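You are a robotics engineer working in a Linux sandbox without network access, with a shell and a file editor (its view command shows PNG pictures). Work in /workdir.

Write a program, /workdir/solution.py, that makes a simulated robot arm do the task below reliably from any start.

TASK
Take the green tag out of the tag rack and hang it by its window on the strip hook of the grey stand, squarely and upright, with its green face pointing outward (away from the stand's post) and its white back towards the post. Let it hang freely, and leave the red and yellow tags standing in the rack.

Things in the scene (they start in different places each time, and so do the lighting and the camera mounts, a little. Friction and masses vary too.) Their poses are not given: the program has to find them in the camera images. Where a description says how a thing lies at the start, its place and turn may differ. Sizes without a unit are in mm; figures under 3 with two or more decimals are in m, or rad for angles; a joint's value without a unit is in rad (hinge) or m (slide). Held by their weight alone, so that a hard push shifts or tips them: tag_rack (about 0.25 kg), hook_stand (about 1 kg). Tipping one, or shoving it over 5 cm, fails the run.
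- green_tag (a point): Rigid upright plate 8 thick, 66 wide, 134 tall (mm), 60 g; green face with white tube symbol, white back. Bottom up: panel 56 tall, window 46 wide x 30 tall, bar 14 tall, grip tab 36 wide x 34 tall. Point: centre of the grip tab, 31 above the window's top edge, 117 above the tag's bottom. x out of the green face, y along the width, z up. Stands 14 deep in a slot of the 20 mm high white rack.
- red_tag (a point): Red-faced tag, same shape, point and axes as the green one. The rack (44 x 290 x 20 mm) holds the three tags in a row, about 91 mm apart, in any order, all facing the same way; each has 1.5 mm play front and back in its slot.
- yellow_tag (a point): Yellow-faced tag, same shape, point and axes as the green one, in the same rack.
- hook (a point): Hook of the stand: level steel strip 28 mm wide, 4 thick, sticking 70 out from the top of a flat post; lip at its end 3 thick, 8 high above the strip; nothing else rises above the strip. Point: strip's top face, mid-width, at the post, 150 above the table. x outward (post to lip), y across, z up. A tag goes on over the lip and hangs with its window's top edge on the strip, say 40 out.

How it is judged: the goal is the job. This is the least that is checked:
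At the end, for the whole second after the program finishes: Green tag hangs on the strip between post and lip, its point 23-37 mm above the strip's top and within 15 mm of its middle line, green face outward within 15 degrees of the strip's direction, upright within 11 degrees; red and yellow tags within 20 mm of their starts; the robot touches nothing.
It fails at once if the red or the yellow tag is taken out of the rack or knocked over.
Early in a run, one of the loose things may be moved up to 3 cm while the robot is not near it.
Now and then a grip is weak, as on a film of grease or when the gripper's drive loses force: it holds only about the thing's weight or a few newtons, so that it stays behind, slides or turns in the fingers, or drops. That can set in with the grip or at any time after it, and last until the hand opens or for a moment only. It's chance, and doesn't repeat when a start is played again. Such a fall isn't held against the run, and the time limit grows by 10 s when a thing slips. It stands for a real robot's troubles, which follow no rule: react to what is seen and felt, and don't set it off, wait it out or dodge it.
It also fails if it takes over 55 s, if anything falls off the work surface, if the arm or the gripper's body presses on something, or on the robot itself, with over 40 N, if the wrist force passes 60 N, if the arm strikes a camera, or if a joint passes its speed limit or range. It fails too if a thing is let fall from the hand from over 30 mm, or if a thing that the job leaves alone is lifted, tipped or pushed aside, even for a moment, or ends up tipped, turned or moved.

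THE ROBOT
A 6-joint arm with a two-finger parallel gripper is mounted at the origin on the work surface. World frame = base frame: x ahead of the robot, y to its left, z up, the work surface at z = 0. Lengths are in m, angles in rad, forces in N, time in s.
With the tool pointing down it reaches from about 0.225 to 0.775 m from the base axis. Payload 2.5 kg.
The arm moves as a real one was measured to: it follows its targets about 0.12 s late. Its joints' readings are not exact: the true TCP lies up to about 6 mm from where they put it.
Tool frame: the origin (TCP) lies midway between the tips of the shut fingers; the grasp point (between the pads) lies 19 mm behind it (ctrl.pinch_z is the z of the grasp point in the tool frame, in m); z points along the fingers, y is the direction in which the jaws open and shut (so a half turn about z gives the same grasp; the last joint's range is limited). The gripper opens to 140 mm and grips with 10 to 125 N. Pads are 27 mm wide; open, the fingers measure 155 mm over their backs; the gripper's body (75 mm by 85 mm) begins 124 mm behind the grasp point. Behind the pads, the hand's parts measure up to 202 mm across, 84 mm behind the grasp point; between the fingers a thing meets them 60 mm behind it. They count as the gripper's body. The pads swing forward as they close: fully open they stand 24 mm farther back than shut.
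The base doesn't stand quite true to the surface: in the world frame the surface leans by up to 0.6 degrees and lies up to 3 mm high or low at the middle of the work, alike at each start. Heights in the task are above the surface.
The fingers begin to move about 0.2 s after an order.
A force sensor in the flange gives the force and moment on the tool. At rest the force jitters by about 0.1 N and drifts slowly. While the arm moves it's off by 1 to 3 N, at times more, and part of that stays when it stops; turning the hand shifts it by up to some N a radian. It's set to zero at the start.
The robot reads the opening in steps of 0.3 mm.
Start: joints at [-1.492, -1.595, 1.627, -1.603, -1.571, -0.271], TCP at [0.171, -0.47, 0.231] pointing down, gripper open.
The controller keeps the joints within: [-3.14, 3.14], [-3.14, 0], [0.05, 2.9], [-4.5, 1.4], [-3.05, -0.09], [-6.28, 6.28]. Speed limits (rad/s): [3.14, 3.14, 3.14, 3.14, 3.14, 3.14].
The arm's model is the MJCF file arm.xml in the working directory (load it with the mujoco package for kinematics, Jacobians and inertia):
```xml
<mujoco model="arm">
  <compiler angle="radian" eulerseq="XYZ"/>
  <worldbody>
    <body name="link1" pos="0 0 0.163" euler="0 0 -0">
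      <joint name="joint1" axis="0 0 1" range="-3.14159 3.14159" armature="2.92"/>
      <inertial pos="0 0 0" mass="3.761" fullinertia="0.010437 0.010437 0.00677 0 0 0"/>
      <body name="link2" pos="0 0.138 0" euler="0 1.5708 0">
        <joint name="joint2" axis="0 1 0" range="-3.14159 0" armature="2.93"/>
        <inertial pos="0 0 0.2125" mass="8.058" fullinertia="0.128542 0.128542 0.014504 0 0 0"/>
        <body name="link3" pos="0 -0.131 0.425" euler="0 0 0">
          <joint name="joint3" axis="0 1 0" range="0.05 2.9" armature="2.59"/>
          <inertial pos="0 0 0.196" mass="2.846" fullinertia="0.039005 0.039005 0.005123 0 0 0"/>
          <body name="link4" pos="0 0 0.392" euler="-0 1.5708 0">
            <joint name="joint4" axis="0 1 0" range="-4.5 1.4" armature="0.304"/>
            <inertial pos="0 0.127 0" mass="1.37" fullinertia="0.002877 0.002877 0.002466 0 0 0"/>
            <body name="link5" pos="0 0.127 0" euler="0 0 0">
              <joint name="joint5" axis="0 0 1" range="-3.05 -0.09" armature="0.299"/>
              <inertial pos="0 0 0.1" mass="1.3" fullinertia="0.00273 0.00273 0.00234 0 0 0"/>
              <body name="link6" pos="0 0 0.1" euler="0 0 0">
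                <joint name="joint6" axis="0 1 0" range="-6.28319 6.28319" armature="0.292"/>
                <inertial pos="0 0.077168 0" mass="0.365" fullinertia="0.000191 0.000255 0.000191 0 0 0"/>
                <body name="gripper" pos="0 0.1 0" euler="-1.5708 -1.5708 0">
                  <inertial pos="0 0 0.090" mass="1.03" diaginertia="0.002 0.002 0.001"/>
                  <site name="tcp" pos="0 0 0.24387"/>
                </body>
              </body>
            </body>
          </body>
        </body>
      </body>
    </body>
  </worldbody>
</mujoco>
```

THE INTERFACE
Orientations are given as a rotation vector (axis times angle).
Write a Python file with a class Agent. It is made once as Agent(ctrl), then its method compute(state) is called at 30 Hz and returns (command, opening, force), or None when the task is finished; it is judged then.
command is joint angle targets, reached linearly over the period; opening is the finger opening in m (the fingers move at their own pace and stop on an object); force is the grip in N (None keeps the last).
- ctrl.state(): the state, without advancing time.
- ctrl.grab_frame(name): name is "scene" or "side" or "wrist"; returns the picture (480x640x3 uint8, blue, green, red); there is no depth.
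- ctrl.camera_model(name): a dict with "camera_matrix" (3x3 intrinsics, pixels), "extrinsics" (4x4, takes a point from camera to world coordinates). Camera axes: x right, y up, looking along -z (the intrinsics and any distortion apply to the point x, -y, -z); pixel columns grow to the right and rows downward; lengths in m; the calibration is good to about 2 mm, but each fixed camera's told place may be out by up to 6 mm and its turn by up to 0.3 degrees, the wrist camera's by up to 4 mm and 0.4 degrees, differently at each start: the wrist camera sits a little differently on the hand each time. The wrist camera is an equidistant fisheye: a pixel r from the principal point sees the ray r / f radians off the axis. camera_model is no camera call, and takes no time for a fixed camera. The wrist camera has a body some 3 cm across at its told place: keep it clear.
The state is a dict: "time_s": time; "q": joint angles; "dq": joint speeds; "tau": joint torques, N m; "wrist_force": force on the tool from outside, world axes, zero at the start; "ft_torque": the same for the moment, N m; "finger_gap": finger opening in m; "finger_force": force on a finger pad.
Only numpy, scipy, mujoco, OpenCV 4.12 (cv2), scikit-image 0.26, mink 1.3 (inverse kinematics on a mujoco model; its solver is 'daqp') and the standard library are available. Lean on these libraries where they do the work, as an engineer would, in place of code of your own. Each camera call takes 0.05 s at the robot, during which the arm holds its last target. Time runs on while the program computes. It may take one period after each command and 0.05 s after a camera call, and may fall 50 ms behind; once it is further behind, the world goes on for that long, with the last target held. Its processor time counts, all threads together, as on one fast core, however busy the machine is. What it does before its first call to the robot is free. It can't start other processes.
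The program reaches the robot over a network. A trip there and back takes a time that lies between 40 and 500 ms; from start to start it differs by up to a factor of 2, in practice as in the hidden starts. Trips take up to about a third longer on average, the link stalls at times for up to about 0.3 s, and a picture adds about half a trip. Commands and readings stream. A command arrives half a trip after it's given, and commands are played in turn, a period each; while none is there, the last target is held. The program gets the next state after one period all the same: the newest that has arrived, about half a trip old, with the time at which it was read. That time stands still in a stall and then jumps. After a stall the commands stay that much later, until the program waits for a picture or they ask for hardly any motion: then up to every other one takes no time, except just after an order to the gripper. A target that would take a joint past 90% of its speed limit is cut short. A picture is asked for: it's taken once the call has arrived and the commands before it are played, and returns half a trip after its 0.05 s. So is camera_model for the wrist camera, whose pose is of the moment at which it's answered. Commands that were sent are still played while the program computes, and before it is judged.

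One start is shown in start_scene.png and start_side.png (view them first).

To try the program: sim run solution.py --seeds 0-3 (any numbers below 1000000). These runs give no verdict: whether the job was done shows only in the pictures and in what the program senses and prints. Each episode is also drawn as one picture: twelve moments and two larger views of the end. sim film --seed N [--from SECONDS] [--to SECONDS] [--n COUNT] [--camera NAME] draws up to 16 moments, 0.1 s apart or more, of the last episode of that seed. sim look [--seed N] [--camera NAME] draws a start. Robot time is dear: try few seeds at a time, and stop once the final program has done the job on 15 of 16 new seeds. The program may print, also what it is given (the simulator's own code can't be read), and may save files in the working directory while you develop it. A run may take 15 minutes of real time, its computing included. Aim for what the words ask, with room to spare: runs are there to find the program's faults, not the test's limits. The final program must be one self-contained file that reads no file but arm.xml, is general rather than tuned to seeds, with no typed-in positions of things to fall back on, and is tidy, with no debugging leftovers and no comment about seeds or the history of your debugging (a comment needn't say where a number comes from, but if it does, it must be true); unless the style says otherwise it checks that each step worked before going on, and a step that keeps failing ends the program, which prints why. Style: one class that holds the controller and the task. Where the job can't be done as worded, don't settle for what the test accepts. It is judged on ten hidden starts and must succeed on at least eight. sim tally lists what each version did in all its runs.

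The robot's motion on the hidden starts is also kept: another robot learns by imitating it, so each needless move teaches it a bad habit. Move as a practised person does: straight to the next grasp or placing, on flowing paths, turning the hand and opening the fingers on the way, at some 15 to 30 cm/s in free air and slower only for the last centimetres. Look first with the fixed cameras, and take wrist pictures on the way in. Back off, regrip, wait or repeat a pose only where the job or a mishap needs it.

View /workdir/start_scene.png

View /workdir/start_side.png

```bash
cd /workdir; ls -la; sim --help; sim run --help; sim look --help; sim film --help; nproc; python -V
```

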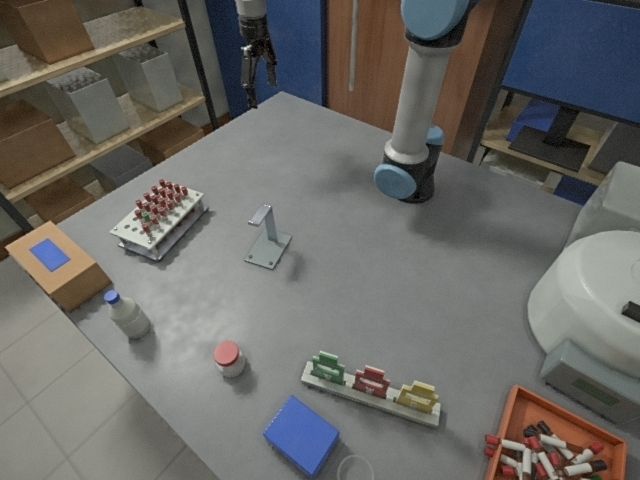

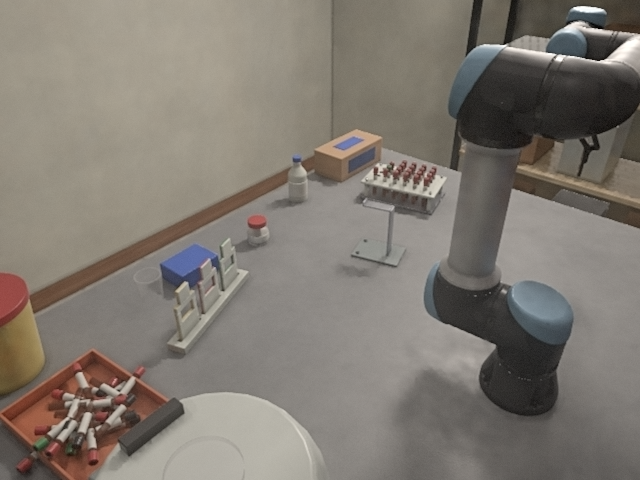

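```text
total 812
drwxr-xr-x  3 agent agent   4096 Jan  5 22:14 .
drwxr-xr-x 23 root  root    4096 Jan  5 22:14 ..
-rw-r--r--  1 agent agent   1910 Jan  1  1970 arm.xml
drwxr-xr-x  2 agent agent   4096 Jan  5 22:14 pics
-rw-r--r--  1 agent agent 427875 Jan  1  1970 start_scene.png
-rw-r--r--  1 agent agent 383988 Jan  1  1970 start_side.png
usage: sim [-h] {run,look,film,tally} ...

positional arguments:
  {run,look,film,tally}

options:
  -h, --help            show this help message and exit
usage: sim run [-h] [--seeds SEEDS] [--film] program

positional arguments:
  program

options:
  -h, --help     show this help message and exit
  --seeds SEEDS
  --film
usage: sim look [-h] [--seed SEED] [--camera CAMERA]

options:
  -h, --help       show this help message and exit
  --seed SEED
  --camera CAMERA
usage: sim film [-h] [--seed SEED] [--from START] [--to STOP] [--n N]
                [--camera CAMERA]

options:
  -h, --help       show this help message and exit
  --seed SEED
  --from START
  --to STOP
  --n N
  --camera CAMERA
4
Python 3.13.15
```

```bash
cd /workdir; for s in 1 2 3; do sim look --seed $s; done; sim look --seed 1 --camera wrist; ls -la pics; sim tally
```

```text
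picture: /workdir/pics/look_1.png
picture: /workdir/pics/look_2.png
picture: /workdir/pics/look_3.png
picture: /workdir/pics/look_4.png
total 1632
drwxr-xr-x 2 agent agent   4096 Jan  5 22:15 .
drwxr-xr-x 3 agent agent   4096 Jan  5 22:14 ..
-rw-r--r-- 1 agent agent 430350 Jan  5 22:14 look_1.png
-rw-r--r-- 1 agent agent 420614 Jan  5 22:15 look_2.png
-rw-r--r-- 1 agent agent 416839 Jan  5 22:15 look_3.png
-rw-r--r-- 1 agent agent 386134 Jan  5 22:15 look_4.png
no runs yet
```

```bash
cd /workdir; python -c "
import cv2,numpy as np
i=[cv2.imread(f'pics/look_{k}.png') for k in (1,2,3,4)]
cv2.imwrite('m.png',np.vstack([np.hstack(i[:2]),np.hstack(i[2:])]))"
```

View /workdir/m.png

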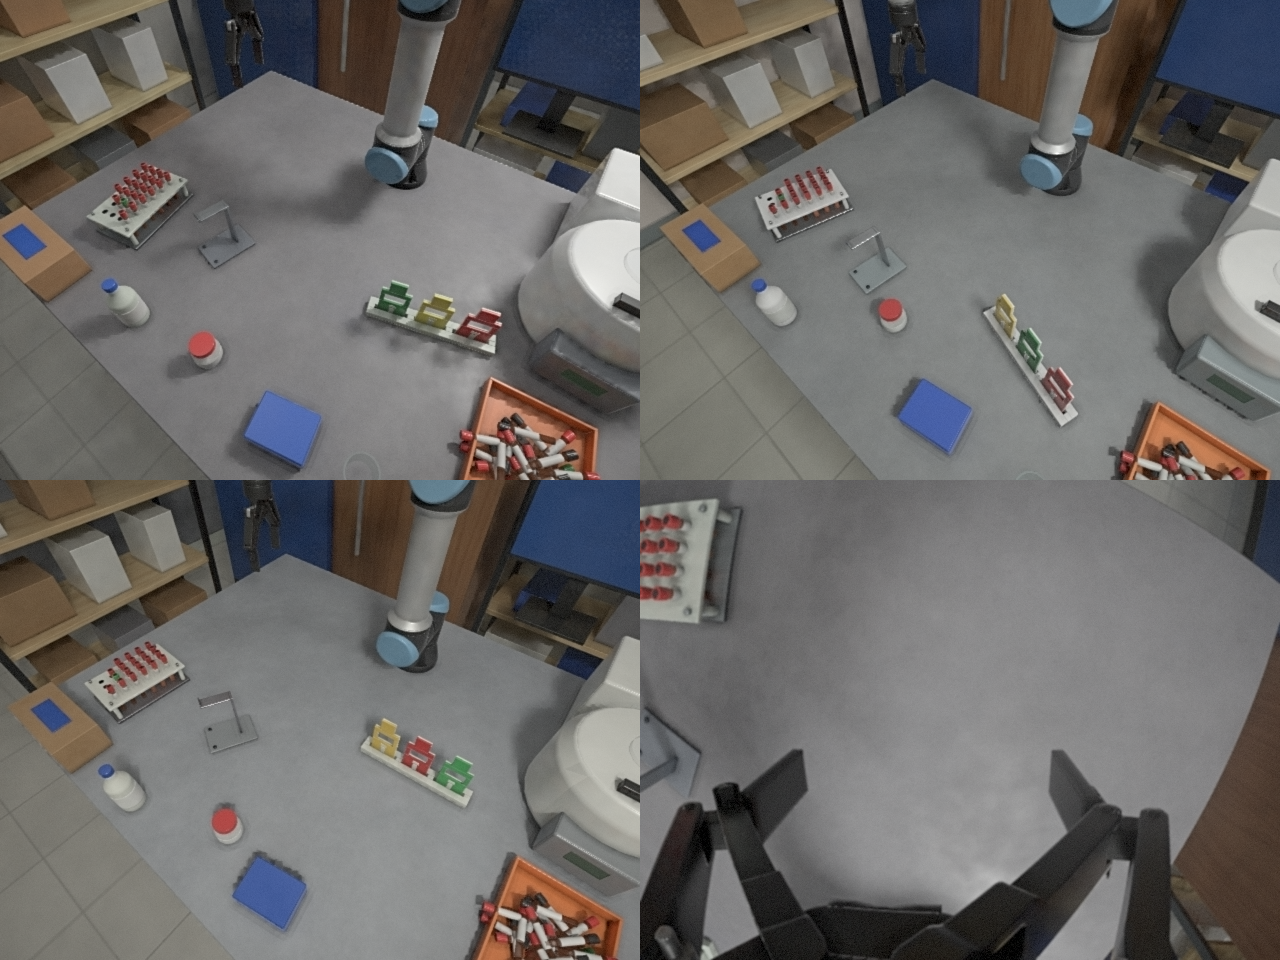

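```bash
cd /workdir; mkdir -p d; cat > probe.py <<'E'
import numpy as np, pickle, time, os
class Agent:
    def __init__(s,c): s.c=c
    def compute(s,st):
        c=s.c; o={'st':st,'pz':c.pinch_z}
        for n in ('scene','side','wrist'):
            t0=c.state()['time_s']; im=c.grab_frame(n); t1=c.state()['time_s']; m=c.camera_model(n); t2=c.state()['time_s']
            o[n]=(im,m); print(n,t0,t1,t2)
        k=len([f for f in os.listdir('/workdir/d') if f.startswith('p')])
        pickle.dump(o,open(f'/workdir/d/p{int(o["scene"][0].sum())%100000}.pkl','wb'))
        print(int(o["scene"][0].sum())%100000)
        np.set_printoptions(precision=4,suppress=True)
        for n in ('scene','side','wrist'): print(o[n][1])
        print(st,c.pinch_z,[a for a in dir(c) if a[0]!='_'])
        return None
E
time sim run probe.py --seeds 0-1; ls d
for s in 4 5 6 7 8 9 10 11 12 13 14 15; do sim look --seed $s >/dev/null; done; python -c "
import cv2,numpy as np
i=[cv2.resize(cv2.imread(f'pics/look_{k}.png'),(480,360),interpolation=cv2.INTER_AREA) for k in range(5,17)]
cv2.imwrite('m.png',np.vstack([np.hstack(i[k:k+4]) for k in (0,4,8)]))"
```

View /workdir/m.png

```text
seed 0: ran (2.13 s)
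  peaks (forces smoothed over 0.04 s; joint_speed as a share of its limit): {'wrist_N': 0.03, 'joint_speed': 0.0}
  printed:
    scene 0.0 0.1583 0.1583
    side 0.1583 0.3833 0.3833
    wrist 0.3833 0.6167 0.7667
    96463
    {'camera_matrix': array([[357.0838,   0.    , 319.3757],
           [  0.    , 357.0838, 242.4583],
           [  0.    ,   0.    ,   1.    ]]), 'extrinsics': array([[-0.646 , -0.6005,  0.4712,  0.8786],
           [ 0.7633, -0.5157,  0.3892,  0.3424],
           [ 0.0093,  0.6111,  0.7915,  0.809 ],
           [ 0.    ,  0.    ,  0.    ,  1.    ]])}
    {'camera_matrix': array([[522.4914,   0.    , 326.0336],
           [  0.    , 522.4914, 233.8854],
           [  0.    ,   0.    ,   1.    ]]), 'extrinsics': array([[-0.7608,  0.3646, -0.5368, -0.1368],
           [-0.6486, -0.4   ,  0.6476,  0.7881],
           [ 0.0214,  0.8409,  0.5408,  0.8139],
           [ 0.    ,  0.    ,  0.    ,  1.    ]])}
    {'camera_matrix': array([[388.0894,   0.    , 321.6624],
           [  0.    , 388.0894, 235.5289],
           [  0.    ,   0.    ,   1.    ]]), 'extrinsics': array([[-0.9395,  0.3328,  0.0809,  0.1816],
           [-0.3424, -0.9126, -0.2234, -0.5498],
           [-0.0005, -0.2376,  0.9714,  0.4538],
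           [ 0.    ,  0.    ,  0.    ,  1.    ]])}
    {'time_s': 0.0, 'q': array([-1.4923, -1.5945,  1.6272, -1.6035, -1.5708, -0.2713]), 'dq': array([ 0.0019, -0.0006, -0.0025, -0.0025, -0.0021, -0.0004]), 'tau': array([  0.1942, -22.8771, -23.6918,  -2.6347,   0.01  ,   0.0024]), 'wrist_force': array([0., 0., 0.]), 'ft_torque': array([-0.    , -0.0006,  0.0004]), 'finger_force': 0.0, 'finger_gap': 0.13992} -0.0188 ['Unreachable', 'camera_model', 'grab_frame', 'pinch_z', 'state']
seed 1: ran (2.18 s)
  peaks (forces smoothed over 0.04 s; joint_speed as a share of its limit): {'wrist_N': 0.03, 'joint_speed': 0.0}
  printed:
    scene 0.0 0.1833 0.1833
    side 0.1833 0.425 0.425
    wrist 0.425 0.6833 0.825
    72147
    {'camera_matrix': array([[357.0838,   0.    , 319.3757],
           [  0.    , 357.0838, 242.4583],
           [  0.    ,   0.    ,   1.    ]]), 'extrinsics': array([[-0.6036, -0.6248,  0.4953,  0.8815],
           [ 0.7973, -0.4777,  0.3689,  0.3186],
           [ 0.0061,  0.6176,  0.7865,  0.7722],
           [ 0.    ,  0.    ,  0.    ,  1.    ]])}
    {'camera_matrix': array([[522.4914,   0.    , 326.0336],
           [  0.    , 522.4914, 233.8854],
           [  0.    ,   0.    ,   1.    ]]), 'extrinsics': array([[-0.7771,  0.3367, -0.5318, -0.1375],
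           [-0.6293, -0.4313,  0.6465,  0.8028],
           [-0.0117,  0.837 ,  0.5471,  0.8294],
           [ 0.    ,  0.    ,  0.    ,  1.    ]])}
    {'camera_matrix': array([[388.0894,   0.    , 321.6624],
           [  0.    , 388.0894, 235.5289],
           [  0.    ,   0.    ,   1.    ]]), 'extrinsics': array([[-0.9395,  0.3328,  0.0809,  0.1816],
           [-0.3424, -0.9126, -0.2234, -0.5498],
           [-0.0005, -0.2376,  0.9714,  0.4538],
           [ 0.    ,  0.    ,  0.    ,  1.    ]])}
    {'time_s': 0.0, 'q': array([-1.4923, -1.5945,  1.6272, -1.6035, -1.5708, -0.2713]), 'dq': array([-0.0003,  0.0009, -0.002 , -0.0012,  0.0042,  0.0025]), 'tau': array([  0.1955, -22.8849, -23.6889,  -2.6338,   0.0165,   0.0055]), 'wrist_force': array([0., 0., 0.]), 'ft_torque': array([0.0074, 0.0049, 0.0028]), 'finger_force': 0.0, 'finger_gap': 0.13992} -0.0188 ['Unreachable', 'camera_model', 'grab_frame', 'pinch_z', 'state']
2 run
p72147.pkl
p96463.pkl

real	0m3.813s
user	0m0.028s
sys	0m0.005s
```

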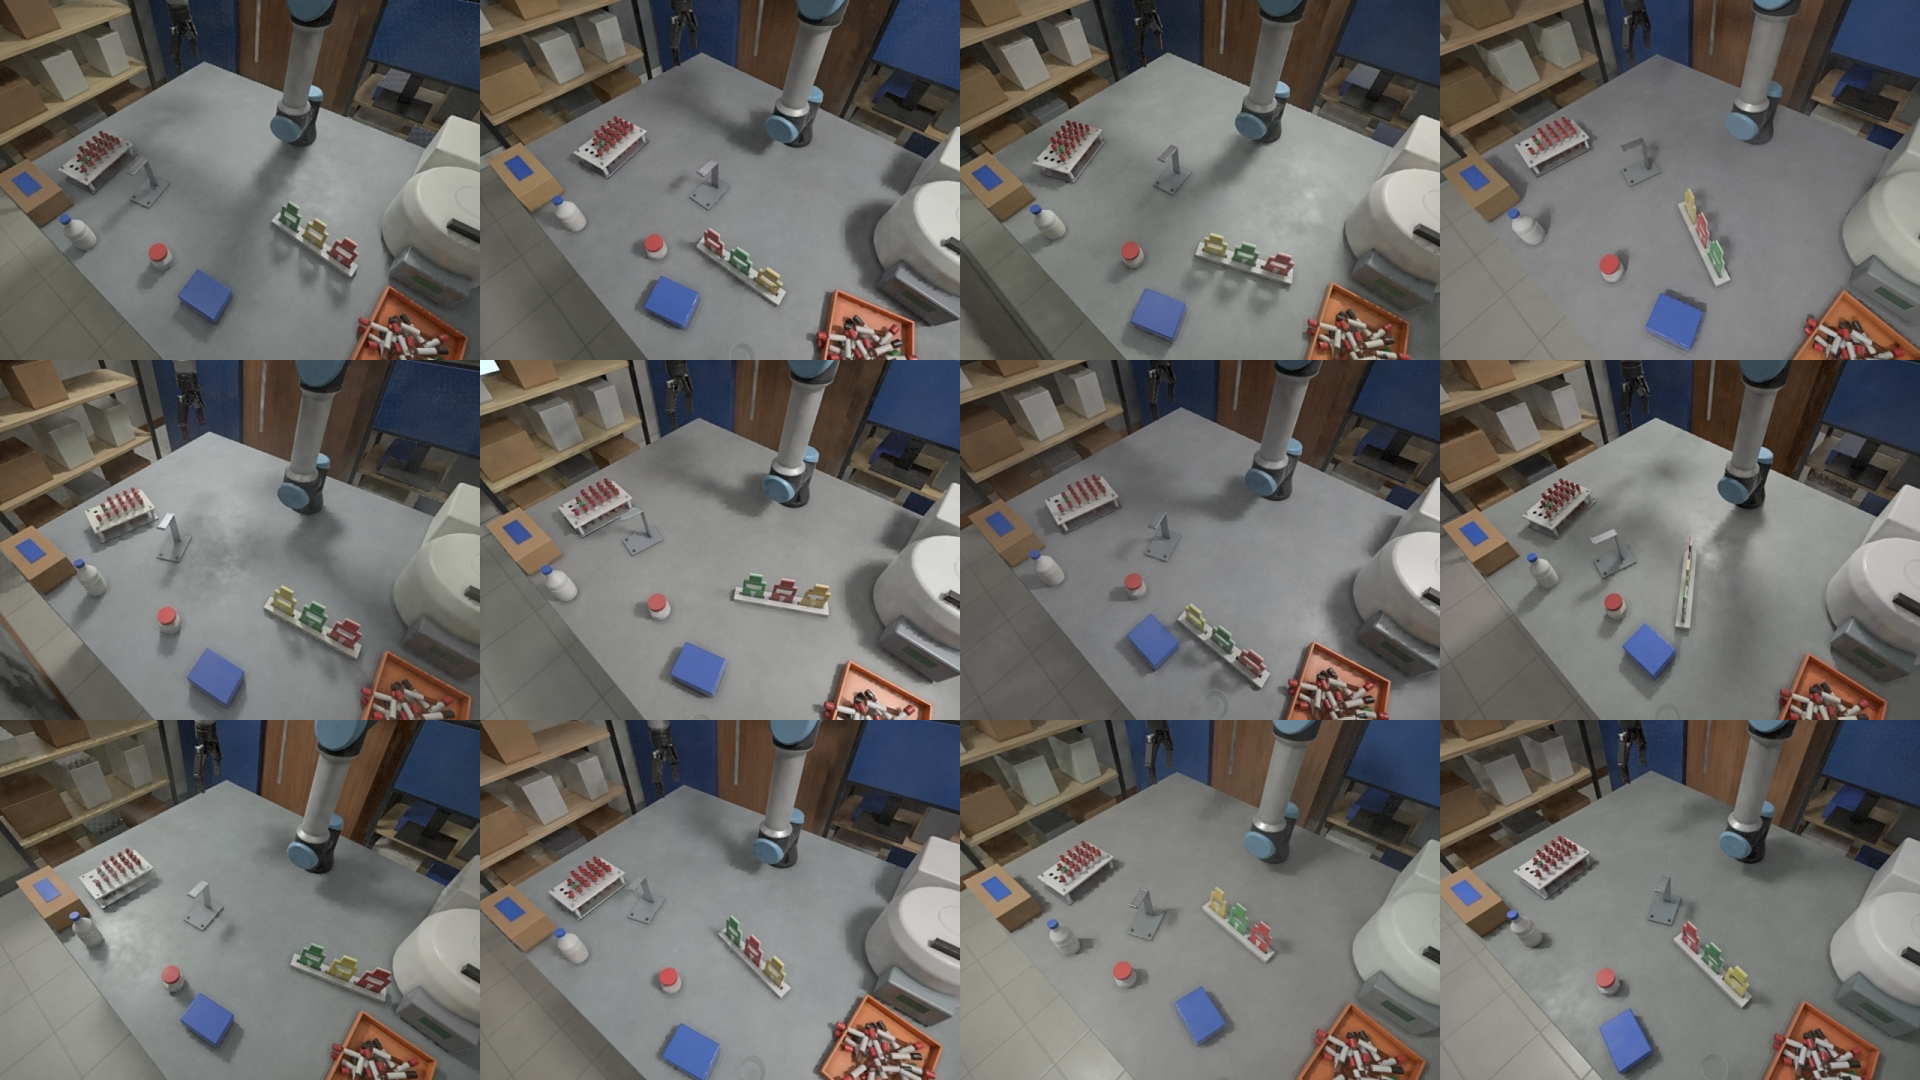

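```bash
cd /workdir; cat > probe.py <<'E'
import numpy as np, pickle
class Agent:
    def __init__(s,c): s.c=c
    def compute(s,st):
        c=s.c; o={'st':st}
        for n in ('scene','side'):
            o[n]=(c.grab_frame(n),c.camera_model(n))
        k=int(o["scene"][0].sum())%100000
        pickle.dump(o,open(f'/workdir/d/p{k}.pkl','wb')); print('id',k)
E
mv d/p96463.pkl d/s0.pkl; mv d/p72147.pkl d/s1.pkl
sim run probe.py --seeds 2-23 | awk '/^seed/{s=$2;sub(":","",s)} /id /{system("mv d/p"$2".pkl d/s"s".pkl")}'; ls d
python -c "
import cv2,numpy as np,pickle
i=[cv2.resize(pickle.load(open(f'd/s{k}.pkl','rb'))['side'][0],(480,360),interpolation=cv2.INTER_AREA) for k in range(0,16)]
cv2.imwrite('m.png',np.vstack([np.hstack(i[k:k+4]) for k in (0,4,8,12)]))
o=pickle.load(open('d/s0.pkl','rb'))
R=lambda a:cv2.resize(a,None,fx=5,fy=5,interpolation=cv2.INTER_CUBIC)
cv2.imwrite('m2.png',np.vstack([np.hstack([R(o['scene'][0][170:300,190:350]),R(o['scene'][0][320:450,290:450])]),np.hstack([R(o['side'][0][160:290,300:460]),R(o['side'][0][230:360,130:290])])]))
"
```

View /workdir/m.png

View /workdir/m2.png

```text
s0.pkl
s1.pkl
s10.pkl
s11.pkl
s12.pkl
s13.pkl
s14.pkl
s15.pkl
s16.pkl
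s17.pkl
s18.pkl
s19.pkl
s2.pkl
s20.pkl
s21.pkl
s22.pkl
s23.pkl
s3.pkl
s4.pkl
s5.pkl
s6.pkl
s7.pkl
s8.pkl
s9.pkl
```

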